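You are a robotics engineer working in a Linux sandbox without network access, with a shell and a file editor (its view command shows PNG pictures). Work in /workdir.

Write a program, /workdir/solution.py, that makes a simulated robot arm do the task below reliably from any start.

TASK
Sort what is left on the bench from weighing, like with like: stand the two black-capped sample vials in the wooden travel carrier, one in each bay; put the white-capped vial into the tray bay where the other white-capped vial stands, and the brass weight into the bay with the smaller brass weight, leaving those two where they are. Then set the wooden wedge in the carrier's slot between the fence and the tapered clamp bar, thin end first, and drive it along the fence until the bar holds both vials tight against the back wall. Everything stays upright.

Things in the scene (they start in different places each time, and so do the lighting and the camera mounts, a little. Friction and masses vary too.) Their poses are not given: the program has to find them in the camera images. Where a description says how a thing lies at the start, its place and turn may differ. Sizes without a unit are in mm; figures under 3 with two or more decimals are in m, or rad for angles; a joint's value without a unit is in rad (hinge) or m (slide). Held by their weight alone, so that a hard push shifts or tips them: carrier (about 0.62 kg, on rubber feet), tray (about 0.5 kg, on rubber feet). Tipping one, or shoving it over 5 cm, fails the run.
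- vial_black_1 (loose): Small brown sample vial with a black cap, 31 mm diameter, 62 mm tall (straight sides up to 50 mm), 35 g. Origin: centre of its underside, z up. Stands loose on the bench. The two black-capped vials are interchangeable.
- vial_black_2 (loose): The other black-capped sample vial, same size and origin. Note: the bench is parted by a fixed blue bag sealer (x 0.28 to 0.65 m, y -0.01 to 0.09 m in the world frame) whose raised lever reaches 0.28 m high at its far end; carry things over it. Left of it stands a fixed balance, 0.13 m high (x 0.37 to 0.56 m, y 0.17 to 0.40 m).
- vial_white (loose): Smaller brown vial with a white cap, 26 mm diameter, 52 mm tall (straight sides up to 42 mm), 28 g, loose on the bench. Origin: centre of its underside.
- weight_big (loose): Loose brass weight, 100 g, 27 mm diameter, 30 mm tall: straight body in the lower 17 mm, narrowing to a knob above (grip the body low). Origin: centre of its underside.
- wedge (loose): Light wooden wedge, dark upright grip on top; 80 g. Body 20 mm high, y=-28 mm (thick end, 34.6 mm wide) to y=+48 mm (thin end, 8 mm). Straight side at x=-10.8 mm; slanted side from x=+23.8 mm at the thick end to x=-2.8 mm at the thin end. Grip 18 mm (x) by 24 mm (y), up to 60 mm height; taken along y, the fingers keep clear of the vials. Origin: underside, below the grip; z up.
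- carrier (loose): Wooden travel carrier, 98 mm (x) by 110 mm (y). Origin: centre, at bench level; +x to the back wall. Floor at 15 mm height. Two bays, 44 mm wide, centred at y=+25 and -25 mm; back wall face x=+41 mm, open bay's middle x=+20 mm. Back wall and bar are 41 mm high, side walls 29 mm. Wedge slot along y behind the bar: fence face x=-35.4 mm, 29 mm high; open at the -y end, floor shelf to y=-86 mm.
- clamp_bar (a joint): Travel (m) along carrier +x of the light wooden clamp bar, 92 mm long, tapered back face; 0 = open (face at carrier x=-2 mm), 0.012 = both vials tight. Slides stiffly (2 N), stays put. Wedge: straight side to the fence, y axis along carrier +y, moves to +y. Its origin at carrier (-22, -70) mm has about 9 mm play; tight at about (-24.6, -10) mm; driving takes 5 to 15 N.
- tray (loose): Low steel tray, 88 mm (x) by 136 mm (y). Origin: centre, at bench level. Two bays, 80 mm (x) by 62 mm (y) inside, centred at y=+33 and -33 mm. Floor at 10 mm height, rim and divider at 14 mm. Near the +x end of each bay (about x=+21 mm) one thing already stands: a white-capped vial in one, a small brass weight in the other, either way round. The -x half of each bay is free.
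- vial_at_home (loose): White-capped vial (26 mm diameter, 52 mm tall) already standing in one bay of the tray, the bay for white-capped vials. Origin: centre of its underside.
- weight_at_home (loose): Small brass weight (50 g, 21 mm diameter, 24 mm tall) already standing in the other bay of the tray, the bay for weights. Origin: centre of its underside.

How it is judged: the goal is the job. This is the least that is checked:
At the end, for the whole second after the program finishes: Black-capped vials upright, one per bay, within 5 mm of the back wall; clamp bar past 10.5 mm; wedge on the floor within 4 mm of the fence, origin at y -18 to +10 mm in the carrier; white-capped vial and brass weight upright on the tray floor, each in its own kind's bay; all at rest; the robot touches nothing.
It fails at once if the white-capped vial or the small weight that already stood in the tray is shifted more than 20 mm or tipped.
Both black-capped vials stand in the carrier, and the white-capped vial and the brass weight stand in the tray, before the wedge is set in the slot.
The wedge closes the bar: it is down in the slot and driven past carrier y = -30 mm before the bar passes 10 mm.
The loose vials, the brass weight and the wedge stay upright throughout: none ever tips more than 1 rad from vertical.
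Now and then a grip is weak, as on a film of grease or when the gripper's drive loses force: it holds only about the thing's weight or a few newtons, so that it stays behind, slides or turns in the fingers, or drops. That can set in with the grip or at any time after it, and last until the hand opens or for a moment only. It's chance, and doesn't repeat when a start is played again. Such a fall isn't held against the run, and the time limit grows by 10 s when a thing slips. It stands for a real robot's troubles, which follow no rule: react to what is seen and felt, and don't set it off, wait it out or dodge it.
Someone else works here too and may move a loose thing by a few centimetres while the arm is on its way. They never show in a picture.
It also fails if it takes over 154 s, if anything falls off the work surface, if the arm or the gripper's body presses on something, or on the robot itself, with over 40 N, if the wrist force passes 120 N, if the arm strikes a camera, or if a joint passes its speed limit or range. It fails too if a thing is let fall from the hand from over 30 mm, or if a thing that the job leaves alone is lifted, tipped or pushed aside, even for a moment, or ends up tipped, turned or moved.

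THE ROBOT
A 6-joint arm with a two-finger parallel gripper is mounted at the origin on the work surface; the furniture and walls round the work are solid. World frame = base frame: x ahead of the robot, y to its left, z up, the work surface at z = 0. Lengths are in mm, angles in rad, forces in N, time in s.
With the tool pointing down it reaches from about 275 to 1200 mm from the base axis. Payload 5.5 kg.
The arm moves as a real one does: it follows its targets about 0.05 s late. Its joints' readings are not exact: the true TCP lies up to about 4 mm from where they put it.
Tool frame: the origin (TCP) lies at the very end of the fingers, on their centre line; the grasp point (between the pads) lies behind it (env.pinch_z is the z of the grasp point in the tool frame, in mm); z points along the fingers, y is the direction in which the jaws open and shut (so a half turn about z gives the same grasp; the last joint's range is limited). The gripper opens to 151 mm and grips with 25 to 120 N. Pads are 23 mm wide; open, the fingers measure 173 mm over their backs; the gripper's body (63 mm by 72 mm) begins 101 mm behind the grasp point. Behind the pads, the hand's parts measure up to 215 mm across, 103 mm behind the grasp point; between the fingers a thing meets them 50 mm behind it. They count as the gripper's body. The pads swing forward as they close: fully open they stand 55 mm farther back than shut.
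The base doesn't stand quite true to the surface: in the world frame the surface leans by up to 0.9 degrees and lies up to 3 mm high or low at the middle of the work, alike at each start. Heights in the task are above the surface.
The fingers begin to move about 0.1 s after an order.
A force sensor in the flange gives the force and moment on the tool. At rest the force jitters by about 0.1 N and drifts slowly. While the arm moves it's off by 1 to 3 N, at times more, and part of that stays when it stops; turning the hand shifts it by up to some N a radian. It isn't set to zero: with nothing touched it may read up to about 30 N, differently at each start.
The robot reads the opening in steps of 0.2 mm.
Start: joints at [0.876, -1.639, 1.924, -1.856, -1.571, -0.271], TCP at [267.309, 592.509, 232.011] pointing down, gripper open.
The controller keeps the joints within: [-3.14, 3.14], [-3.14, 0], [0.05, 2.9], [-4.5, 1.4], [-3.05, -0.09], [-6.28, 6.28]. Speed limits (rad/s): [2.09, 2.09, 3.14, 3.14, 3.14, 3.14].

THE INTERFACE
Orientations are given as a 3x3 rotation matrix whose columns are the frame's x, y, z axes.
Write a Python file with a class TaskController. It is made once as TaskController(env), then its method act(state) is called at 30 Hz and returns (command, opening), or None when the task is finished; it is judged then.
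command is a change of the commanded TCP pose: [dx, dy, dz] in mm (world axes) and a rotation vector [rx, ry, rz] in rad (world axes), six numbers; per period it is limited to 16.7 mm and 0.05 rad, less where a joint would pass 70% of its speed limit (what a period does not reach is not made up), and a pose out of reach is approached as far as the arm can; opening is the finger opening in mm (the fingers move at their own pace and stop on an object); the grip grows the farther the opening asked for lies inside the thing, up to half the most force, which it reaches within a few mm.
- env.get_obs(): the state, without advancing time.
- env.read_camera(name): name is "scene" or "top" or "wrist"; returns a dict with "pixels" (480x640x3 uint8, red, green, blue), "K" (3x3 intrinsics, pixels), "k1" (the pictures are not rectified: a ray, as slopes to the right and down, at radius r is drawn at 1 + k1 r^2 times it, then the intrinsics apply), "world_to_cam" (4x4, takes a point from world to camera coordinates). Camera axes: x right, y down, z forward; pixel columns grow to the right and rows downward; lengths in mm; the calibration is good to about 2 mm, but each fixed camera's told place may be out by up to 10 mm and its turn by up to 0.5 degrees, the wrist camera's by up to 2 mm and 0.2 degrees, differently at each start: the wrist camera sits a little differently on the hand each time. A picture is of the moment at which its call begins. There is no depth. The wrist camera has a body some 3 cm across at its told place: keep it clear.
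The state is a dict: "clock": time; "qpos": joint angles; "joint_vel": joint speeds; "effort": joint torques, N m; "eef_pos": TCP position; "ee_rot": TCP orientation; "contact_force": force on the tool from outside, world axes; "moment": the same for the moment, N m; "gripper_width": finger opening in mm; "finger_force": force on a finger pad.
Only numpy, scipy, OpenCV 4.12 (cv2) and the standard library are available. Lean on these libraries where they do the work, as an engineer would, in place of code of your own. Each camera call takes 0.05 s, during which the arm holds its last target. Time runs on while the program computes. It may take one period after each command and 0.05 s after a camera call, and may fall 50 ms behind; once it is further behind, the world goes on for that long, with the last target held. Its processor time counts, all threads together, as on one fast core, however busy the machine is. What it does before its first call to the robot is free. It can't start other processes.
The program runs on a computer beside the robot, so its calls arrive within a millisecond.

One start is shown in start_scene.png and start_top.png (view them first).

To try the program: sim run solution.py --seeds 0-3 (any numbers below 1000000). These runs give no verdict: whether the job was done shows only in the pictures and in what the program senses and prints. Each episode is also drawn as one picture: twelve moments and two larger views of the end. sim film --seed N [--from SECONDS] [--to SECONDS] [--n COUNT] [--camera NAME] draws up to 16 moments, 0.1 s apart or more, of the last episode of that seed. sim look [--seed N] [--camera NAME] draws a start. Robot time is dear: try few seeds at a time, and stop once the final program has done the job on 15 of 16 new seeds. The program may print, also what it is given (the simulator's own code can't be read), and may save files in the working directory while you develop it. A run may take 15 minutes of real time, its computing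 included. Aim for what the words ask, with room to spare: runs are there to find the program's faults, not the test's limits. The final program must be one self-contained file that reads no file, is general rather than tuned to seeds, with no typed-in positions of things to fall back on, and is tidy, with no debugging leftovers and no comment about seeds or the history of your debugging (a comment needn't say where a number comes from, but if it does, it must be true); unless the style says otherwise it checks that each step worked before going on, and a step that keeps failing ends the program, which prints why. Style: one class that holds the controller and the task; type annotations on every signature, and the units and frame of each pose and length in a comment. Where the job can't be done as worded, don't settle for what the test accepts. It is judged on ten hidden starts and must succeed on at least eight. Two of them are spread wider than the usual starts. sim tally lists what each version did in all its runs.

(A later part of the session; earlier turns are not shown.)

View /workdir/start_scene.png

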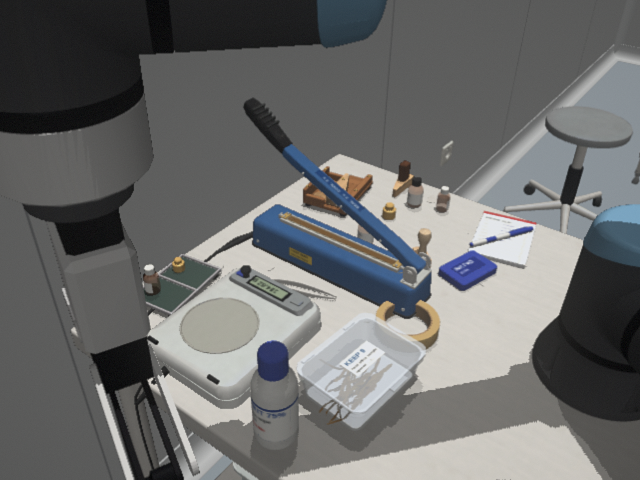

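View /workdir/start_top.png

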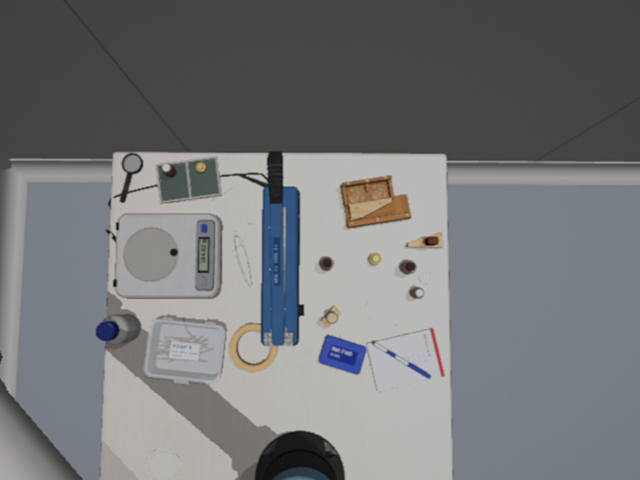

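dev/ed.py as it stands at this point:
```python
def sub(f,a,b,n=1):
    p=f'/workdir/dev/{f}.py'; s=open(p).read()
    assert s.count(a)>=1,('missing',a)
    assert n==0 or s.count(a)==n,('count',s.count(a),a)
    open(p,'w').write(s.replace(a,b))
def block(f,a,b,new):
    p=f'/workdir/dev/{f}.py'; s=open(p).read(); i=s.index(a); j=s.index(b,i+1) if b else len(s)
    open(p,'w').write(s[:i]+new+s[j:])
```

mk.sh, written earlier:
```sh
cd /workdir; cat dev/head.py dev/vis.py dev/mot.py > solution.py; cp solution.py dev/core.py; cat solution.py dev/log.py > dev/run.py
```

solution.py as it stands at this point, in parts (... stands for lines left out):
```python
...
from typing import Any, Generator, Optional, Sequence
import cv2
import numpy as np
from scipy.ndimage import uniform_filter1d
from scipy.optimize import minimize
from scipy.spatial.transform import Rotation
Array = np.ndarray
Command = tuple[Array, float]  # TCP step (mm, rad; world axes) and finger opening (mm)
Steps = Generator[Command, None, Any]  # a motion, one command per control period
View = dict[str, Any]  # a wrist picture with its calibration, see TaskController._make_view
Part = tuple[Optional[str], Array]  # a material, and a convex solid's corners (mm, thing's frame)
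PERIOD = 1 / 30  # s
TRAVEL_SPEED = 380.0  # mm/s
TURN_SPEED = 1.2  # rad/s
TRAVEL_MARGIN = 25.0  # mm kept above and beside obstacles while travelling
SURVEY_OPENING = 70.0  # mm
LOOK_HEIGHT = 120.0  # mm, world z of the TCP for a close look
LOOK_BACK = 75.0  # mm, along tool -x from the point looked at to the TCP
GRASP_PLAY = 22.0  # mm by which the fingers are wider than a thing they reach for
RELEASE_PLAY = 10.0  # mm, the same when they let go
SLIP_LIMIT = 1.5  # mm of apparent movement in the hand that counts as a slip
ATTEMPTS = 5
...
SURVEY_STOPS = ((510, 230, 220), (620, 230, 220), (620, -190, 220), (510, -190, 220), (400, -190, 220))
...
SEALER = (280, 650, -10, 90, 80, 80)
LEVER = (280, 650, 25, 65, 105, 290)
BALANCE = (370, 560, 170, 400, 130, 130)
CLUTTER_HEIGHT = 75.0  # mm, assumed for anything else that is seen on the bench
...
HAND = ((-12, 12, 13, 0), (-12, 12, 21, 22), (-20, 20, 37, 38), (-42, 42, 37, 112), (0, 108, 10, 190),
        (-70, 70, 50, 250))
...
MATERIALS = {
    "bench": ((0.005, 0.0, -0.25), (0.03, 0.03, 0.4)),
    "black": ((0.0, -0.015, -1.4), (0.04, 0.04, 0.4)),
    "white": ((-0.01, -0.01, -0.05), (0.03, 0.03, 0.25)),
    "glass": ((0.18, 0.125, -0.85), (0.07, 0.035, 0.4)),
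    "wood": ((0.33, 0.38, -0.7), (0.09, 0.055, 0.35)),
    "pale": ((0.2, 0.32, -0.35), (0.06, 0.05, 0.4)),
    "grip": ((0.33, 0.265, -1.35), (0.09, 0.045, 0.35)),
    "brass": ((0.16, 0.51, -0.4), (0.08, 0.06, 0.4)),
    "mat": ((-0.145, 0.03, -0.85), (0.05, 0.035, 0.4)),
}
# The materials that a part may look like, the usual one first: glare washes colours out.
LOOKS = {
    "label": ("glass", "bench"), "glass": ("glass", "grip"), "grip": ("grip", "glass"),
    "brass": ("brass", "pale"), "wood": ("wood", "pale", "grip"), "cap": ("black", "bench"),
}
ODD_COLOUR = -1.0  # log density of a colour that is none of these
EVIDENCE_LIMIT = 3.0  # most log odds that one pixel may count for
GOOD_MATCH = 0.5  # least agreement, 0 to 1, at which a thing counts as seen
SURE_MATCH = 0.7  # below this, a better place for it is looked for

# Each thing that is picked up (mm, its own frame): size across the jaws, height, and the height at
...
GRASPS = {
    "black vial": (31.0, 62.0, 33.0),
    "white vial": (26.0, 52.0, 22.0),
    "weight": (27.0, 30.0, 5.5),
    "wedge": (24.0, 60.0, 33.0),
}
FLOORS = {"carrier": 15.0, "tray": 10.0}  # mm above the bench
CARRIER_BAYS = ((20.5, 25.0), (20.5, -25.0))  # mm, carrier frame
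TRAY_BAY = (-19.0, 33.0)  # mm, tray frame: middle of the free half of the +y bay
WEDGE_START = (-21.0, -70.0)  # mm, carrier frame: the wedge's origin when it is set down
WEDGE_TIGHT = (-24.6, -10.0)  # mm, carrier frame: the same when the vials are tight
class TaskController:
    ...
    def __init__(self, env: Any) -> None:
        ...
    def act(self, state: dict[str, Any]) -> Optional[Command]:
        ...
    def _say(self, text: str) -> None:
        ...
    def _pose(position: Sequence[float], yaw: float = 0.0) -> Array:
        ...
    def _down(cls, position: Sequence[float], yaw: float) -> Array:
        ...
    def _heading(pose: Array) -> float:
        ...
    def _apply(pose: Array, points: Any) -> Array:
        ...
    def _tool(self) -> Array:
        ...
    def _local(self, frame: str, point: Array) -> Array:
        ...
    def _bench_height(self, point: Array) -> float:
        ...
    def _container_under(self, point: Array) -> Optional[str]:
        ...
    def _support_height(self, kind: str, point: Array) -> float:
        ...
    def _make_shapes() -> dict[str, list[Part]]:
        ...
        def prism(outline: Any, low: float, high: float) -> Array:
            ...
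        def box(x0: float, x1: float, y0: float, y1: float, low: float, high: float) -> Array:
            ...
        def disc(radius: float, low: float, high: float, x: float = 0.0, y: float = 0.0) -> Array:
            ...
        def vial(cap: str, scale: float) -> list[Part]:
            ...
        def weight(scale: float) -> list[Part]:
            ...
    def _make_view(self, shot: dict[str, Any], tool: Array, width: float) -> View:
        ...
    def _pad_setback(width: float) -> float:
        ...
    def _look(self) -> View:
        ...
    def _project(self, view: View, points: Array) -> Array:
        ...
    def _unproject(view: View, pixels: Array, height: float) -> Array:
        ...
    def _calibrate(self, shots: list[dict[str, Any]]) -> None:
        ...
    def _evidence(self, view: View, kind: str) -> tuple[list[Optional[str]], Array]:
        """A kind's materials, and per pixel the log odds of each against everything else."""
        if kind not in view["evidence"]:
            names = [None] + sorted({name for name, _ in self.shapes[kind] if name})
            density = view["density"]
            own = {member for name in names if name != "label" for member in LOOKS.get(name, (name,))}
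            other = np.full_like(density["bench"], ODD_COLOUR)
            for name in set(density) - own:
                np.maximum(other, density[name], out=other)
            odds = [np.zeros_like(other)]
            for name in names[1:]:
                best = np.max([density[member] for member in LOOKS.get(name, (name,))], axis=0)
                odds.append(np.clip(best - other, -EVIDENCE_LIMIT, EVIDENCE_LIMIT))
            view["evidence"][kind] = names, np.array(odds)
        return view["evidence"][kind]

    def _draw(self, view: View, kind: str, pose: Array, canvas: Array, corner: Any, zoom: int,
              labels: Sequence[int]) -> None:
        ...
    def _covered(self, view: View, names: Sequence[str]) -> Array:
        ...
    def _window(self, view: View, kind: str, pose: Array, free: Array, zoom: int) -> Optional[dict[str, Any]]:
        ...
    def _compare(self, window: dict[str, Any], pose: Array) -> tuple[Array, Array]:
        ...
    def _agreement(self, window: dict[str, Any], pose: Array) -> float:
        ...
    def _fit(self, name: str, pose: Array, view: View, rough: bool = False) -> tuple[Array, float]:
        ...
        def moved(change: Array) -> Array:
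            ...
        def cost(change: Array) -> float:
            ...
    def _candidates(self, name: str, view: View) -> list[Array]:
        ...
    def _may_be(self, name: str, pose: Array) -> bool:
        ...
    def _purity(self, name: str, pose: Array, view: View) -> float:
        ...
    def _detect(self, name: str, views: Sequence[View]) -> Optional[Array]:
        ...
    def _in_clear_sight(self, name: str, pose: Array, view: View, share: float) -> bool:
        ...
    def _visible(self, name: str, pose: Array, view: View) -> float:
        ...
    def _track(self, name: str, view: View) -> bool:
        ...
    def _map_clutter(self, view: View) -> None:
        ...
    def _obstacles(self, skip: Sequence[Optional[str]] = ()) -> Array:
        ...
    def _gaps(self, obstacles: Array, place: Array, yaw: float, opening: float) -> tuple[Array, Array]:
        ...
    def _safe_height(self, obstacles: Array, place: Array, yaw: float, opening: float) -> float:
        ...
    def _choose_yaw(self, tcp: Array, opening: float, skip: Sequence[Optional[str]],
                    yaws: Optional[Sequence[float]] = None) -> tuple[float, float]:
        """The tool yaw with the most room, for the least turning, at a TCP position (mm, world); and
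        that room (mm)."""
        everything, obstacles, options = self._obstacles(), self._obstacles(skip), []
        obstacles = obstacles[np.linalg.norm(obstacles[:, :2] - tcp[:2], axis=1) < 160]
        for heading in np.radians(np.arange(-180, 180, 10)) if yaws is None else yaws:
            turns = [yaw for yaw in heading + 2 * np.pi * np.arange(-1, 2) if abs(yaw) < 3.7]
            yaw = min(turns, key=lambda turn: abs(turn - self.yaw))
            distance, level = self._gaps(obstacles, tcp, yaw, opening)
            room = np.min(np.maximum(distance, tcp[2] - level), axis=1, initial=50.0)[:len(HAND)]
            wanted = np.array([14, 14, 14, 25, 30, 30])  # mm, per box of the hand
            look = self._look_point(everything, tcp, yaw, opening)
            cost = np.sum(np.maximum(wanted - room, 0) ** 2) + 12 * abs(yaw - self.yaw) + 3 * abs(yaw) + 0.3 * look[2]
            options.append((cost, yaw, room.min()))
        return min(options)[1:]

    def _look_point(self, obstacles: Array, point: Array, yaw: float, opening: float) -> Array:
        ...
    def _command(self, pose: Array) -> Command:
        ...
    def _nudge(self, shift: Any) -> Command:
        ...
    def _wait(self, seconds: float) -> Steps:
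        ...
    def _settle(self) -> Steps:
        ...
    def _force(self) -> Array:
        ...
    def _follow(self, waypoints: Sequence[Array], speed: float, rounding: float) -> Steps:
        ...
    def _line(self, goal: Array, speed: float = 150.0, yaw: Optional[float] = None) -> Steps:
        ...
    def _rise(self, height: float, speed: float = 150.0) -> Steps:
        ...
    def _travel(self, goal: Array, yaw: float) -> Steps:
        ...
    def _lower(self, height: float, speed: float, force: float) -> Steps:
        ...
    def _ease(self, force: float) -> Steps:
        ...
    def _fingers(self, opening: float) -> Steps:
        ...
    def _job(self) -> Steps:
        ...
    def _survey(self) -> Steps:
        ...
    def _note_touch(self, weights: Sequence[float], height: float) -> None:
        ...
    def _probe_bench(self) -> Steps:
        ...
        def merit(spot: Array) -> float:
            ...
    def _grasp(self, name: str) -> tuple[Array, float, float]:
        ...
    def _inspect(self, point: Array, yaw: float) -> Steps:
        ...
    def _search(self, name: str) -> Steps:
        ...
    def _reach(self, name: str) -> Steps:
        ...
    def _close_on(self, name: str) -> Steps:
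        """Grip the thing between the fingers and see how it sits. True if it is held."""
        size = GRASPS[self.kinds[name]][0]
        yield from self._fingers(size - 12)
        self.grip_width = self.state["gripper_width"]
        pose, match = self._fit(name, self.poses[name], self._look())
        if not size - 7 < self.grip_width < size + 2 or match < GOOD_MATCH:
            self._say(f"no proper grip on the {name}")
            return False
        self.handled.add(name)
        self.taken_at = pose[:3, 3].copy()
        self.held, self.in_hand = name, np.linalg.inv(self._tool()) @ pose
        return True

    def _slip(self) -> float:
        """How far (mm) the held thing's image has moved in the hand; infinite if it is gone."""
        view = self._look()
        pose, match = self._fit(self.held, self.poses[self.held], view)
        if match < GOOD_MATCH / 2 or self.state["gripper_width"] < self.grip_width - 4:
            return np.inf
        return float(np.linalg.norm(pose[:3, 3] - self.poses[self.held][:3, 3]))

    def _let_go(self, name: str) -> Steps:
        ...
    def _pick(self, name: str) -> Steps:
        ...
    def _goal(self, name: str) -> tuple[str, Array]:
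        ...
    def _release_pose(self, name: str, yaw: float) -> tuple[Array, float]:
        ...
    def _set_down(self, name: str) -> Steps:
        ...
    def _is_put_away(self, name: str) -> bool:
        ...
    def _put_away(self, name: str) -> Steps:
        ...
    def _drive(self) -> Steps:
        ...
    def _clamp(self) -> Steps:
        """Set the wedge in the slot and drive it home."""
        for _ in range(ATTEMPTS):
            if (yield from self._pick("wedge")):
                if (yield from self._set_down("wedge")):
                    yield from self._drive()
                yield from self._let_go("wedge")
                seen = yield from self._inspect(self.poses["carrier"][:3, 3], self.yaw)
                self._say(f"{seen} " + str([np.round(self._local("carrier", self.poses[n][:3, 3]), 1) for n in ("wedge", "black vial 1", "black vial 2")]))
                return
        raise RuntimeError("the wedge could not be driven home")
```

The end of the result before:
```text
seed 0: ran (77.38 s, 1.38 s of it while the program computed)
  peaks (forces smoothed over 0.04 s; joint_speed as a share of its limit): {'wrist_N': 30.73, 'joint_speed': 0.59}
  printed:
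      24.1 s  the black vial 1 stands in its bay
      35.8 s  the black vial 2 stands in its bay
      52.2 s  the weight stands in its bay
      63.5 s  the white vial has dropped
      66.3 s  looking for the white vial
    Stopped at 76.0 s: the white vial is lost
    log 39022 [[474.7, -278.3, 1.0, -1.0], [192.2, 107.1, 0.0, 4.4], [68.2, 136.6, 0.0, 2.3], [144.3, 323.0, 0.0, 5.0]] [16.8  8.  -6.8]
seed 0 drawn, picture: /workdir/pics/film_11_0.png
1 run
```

```bash
cd /workdir; python3 dev/rv.py 39022 f 36 67; cp m.png m2.png;  python3 dev/rv.py 39022 s 46 67; python3 dev/rv.py 39022 t 57 64 6
```

View /workdir/m2.png

View /workdir/m.png

```text
 57.02 p  418.9 -104.4   58.0 d  -0.0  -0.0  -4.6 F  -0.6   0.9   1.3 w  47.9   0.0 y -3.14 _pick/_reach/_lower
 57.23 p  418.9 -104.4   46.0 d   0.0  -0.0  -4.6 F   0.2   0.6   0.5 w  47.9   0.0 y -3.14 _pick/_reach/_lower
 57.42 p  418.9 -104.4   34.0 d   0.0  -0.0  -4.6 F   0.3   0.1   0.9 w  47.9   0.0 y -3.14 _pick/_reach/_lower
 57.62 p  418.8 -104.3   22.6 d   0.1  -0.1  -2.1 F  -0.9  -0.2  -0.5 w  47.9   0.0 y -3.14 _pick/_reach/_lower
 57.88 p  418.9 -104.4   20.3 d   0.0  -0.1   0.0 F   0.0   0.3   0.5 w  47.9   0.0 y -3.14 _pick/_close_on/_fingers/_wait
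 58.08 p  418.9 -104.4   20.4 d   0.0  -0.0  -0.0 F  -0.1   0.5   0.6 w  28.3   0.0 y -3.14 _pick/_close_on/_fingers
 58.33 p  419.5 -104.9   21.0 d  -0.6   0.5   0.1 F  -0.0   0.1   5.8 w  21.8  60.6 y -3.14 _pick/_rise/_line/_follow
 58.52 p  418.7 -104.3   25.7 d   0.2  -0.2   3.9 F  -0.8   0.6  -0.1 w  21.8  60.6 y -3.14 _pick/_rise/_line/_follow
 58.73 p  419.0 -104.5   32.4 d  -0.1   0.1  -0.0 F  -0.4   0.6  -0.0 w  21.8  60.6 y -3.14 _pick/_rise/_line/_follow
 58.92 p  418.9 -104.4   32.4 d   0.0  -0.0  -0.0 F  -0.3   1.1  -0.8 w  21.8  60.6 y -3.14 _pick/_settle
 59.17 p  418.8 -104.3   33.6 d   0.2  -0.1   4.3 F  -0.3  -0.0  -0.3 w  21.8  60.6 y -3.14 _set_down/_inspect/_travel/_follow
 59.38 p  418.4 -104.0   55.5 d   0.5  -0.4  20.3 F   0.4  -0.6  -1.1 w  21.8  60.6 y -3.14 _set_down/_inspect/_travel/_follow
 59.58 p  418.7 -104.2  117.3 d   0.2  -0.2  29.1 F  -0.5  -0.3  -0.5 w  21.8  60.7 y -3.14 _set_down/_inspect/_travel/_follow
 59.77 p  418.9 -104.4  193.4 d   0.0  -0.1  28.9 F  -0.8  -0.6   0.7 w  21.8  60.7 y -3.14 _set_down/_inspect/_travel/_follow
 59.98 p  420.9 -102.5  267.0 d   3.8   4.6  22.6 F  -0.4  -2.0   2.8 w  21.8  60.7 y -3.14 _set_down/_inspect/_travel/_follow
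 60.17 p  440.3  -81.3  314.7 d  14.4  16.9   6.0 F  -1.4  -2.3   2.8 w  21.8  60.7 y -3.14 _set_down/_inspect/_travel/_follow
 60.38 p  484.0  -31.9  324.4 d  19.1  21.8  -0.5 F  -0.8  -0.8   1.0 w  21.8  60.7 y -3.14 _set_down/_inspect/_travel/_follow
 60.58 p  534.5   25.1  323.9 d  19.3  21.5  -0.1 F  -0.0  -1.6   0.2 w  21.8  60.7 y -3.14 _set_down/_inspect/_travel/_follow
 60.77 p  585.1   81.8  323.9 d  19.3  21.6  -0.0 F   0.0  -1.1   0.9 w  21.8  60.7 y -3.14 _set_down/_inspect/_travel/_follow
 60.98 p  635.7  138.5  323.9 d  19.2  21.4  -0.2 F   0.9  -1.1   0.9 w  21.8  60.7 y -3.14 _set_down/_inspect/_travel/_follow
 61.17 p  683.4  191.7  319.4 d  13.6  15.4  -8.5 F  -0.0   1.0   1.8 w  21.8  60.7 y -3.14 _set_down/_inspect/_travel/_follow
 61.38 p  710.7  222.0  284.1 d   2.7   3.4 -24.6 F   1.2   0.7   3.8 w  21.8  60.7 y -3.14 _set_down/_inspect/_travel/_follow
 61.58 p  714.7  226.8  214.5 d  -0.3  -0.2 -27.9 F   1.2  -1.4   0.4 w  21.8  60.7 y -3.14 _set_down/_inspect/_travel/_follow
 61.77 p  713.9  226.6  148.8 d   0.5   0.0 -14.9 F   0.3   0.4  -1.0 w  21.8  60.6 y -3.14 _set_down/_inspect/_travel/_follow
 61.98 p  713.9  226.6  121.5 d   0.6  -0.0  -1.2 F   0.7  -0.3  -0.1 w  21.8  60.6 y -3.14 _set_down/_inspect/_travel/_follow
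 62.17 p  714.3  226.6  119.9 d   0.1  -0.0   0.1 F   0.1  -0.5   1.6 w  21.8  60.6 y -3.14 _set_down/_inspect/_travel/_settle/_wait
 62.42 p  714.3  226.5  120.0 d  -1.3  -0.5  -0.1 F   0.3   0.1   0.1 w  21.8  60.7 y -3.14 _set_down/_travel/_follow
 62.62 p  703.5  222.4  119.3 d -12.9  -4.8  -1.0 F   3.0   1.5   0.2 w  21.8  60.7 y -3.14 _set_down/_travel/_follow
 62.83 p  662.5  206.8  112.2 d -17.2  -6.5  -7.1 F   0.8  -0.9   0.1 w  21.8  60.7 y -3.14 _set_down/_travel/_follow
 63.02 p  628.2  194.0   90.8 d  -3.7  -1.6  -7.0 F  -2.6  -1.1  -0.1 w  21.8  60.7 y -3.14 _set_down/_travel/_follow
 63.23 p  622.8  191.9   77.8 d   0.4   0.0  -0.4 F   0.1   0.3  -1.6 w  21.8  60.7 y -3.14 _set_down/_travel/_follow
 63.42 p  623.2  192.0   77.3 d   0.1  -0.0   0.1 F   0.2   0.2  -0.2 w  21.8  60.7 y -3.14 _set_down/_travel/_settle
 63.67 p  623.2  192.0   77.4 d   0.0  -0.1  -0.0 F   0.0  -0.2  -0.1 w  25.7   5.2 y -3.14 _let_go/_fingers/_wait
 63.88 p  623.2  192.0   77.4 d   0.0  -0.1   0.8 F  -0.2  -0.2  -0.0 w  36.0   0.0 y -3.14 _let_go/_rise/_line/_follow
```

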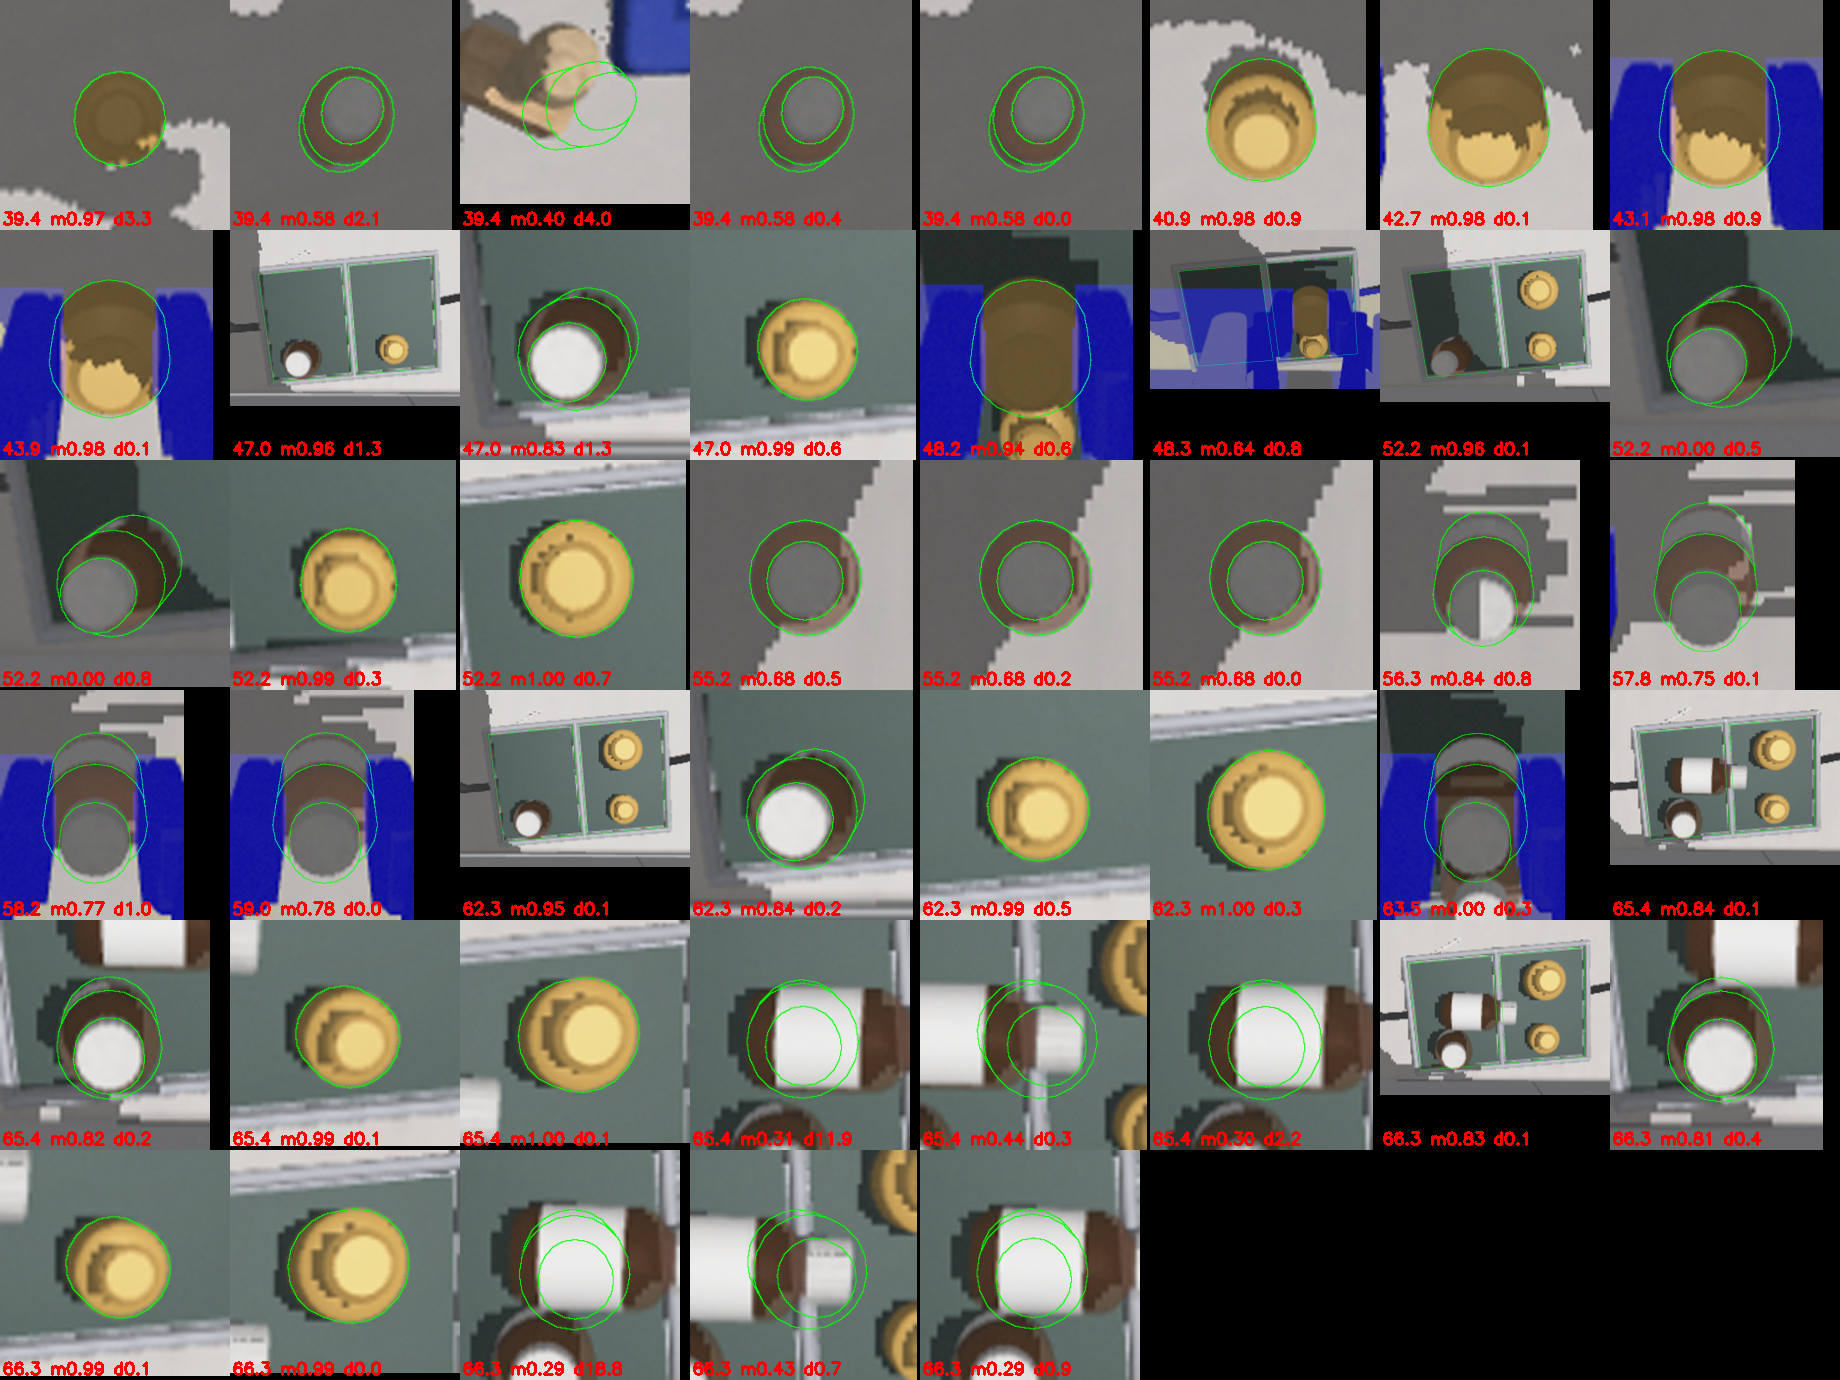

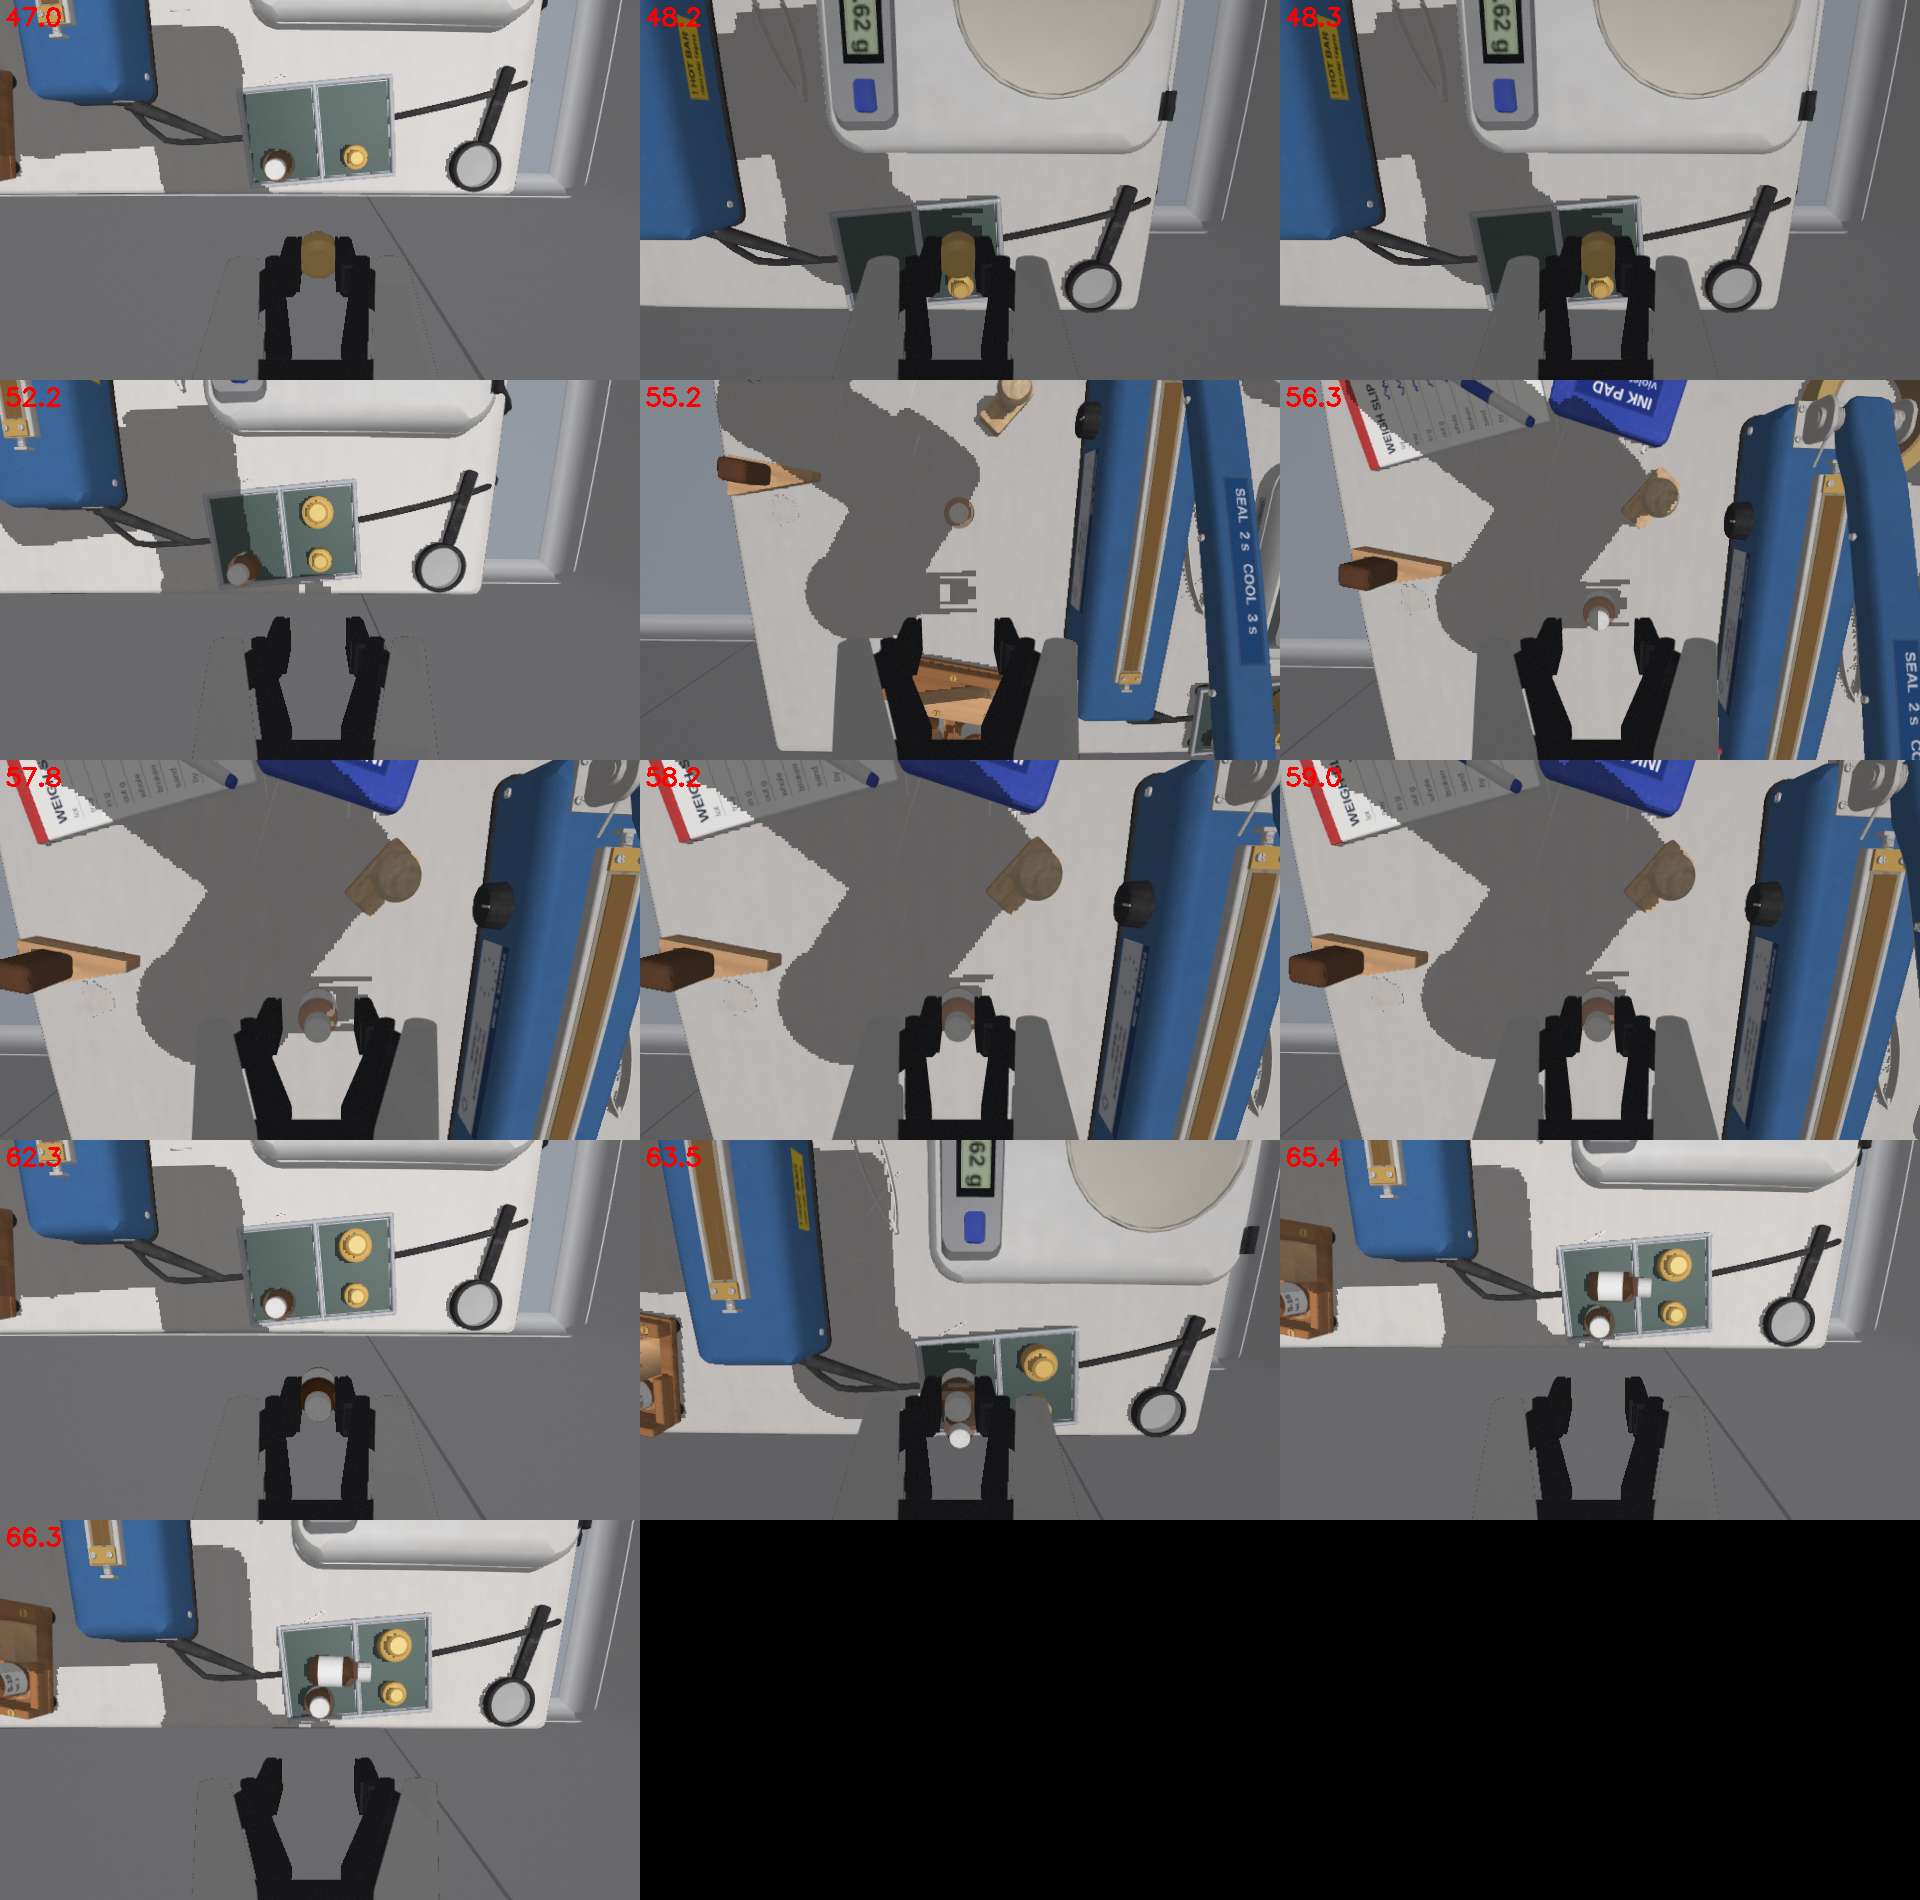

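```bash
cd /workdir/dev; python3 - <<'E'
from ed import *
sub('head','''"cap": ("black", "bench"),''','''"cap": ("black", "bench"),
    "black": ("black", "bench"), "white": ("white", "bench", "black"),''')
sub('head','glare washes colours out.','glare washes colours out and\n# shadow darkens them.')
sub('vis','''own = {member for name in names if name != "label" for member in LOOKS.get(name, (name,))}''','''own = {member for name in names for member in LOOKS.get(name, (name,))}
            if kind != "black cap":  # all other kinds may be seen against the bench
                own -= {"bench", "white"}''')
sub('mot','''        if match < GOOD_MATCH / 2 or self.state["gripper_width"] < self.grip_width - 4:
            return np.inf
''','''        if self.state["gripper_width"] < self.opening + 1:
            return np.inf
''')
sub('mot',"size - 7 < self.grip_width < size + 2","size - 6.5 < self.grip_width < size + 1")
sub('mot','''+ 3 * abs(yaw) + 0.3 * look[2]
''','''+ 8 * abs(yaw) + 0.15 * look[2]
            if self.held:  # carry it over the middle of the bench rather than over an edge
                cost += 0.6 * np.linalg.norm(look[:2] - (np.mean(SEALER[:2]), np.mean(SEALER[2:4])))
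''')
sub('mot','''                self._say(f"{seen} "''','''                self._say(f"{seen} "''')
E
sh mk.sh; cd ..; sim run dev/run.py --seeds 0-1
```

```text
seed 0: ran (84.33 s, 1.33 s of it while the program computed)
  peaks (forces smoothed over 0.04 s; joint_speed as a share of its limit): {'wrist_N': 30.86, 'joint_speed': 0.52}
  printed:
      24.1 s  the black vial 1 stands in its bay
      36.4 s  the black vial 2 stands in its bay
      51.5 s  the weight stands in its bay
      65.9 s  the white vial stands in its bay
      82.9 s  {'wedge', 'carrier', 'black vial 1', 'black vial 2'} [array([-23.1, -10.6,  14.4]), array([24.7, 25.3, 15.7]), array([ 24.9, -25.3,  15.3])]
      82.9 s  done
    log 39022 [[474.9, -278.3, 1.0, -1.0], [192.1, 107.4, 0.0, 4.4], [68.3, 136.9, 0.0, 2.3], [201.7, 297.8, 0.0, 5.1], [199.8, 106.1, 0.0, 6.4]] [ 24.7   1.8 -12.3]
seed 1: ran (34.93 s, 0.81 s of it while the program computed)
  peaks (forces smoothed over 0.04 s; joint_speed as a share of its limit): {'wrist_N': 18.44, 'joint_speed': 0.35}
  printed:
      22.3 s  the carrier has been moved
      25.1 s  the carrier has been moved
      27.9 s  the carrier has been moved
      30.8 s  the carrier has been moved
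      33.6 s  the carrier has been moved
    Stopped at 33.5 s: the black vial 1 does not go into the carrier
    log 9059 [[391.8, -148.6, 1.0, -2.2]] [ 0.  -0.  -2.2]
seed 0 drawn, picture: /workdir/pics/film_13_0.png
seed 1 drawn, picture: /workdir/pics/film_13_1.png
2 run
```

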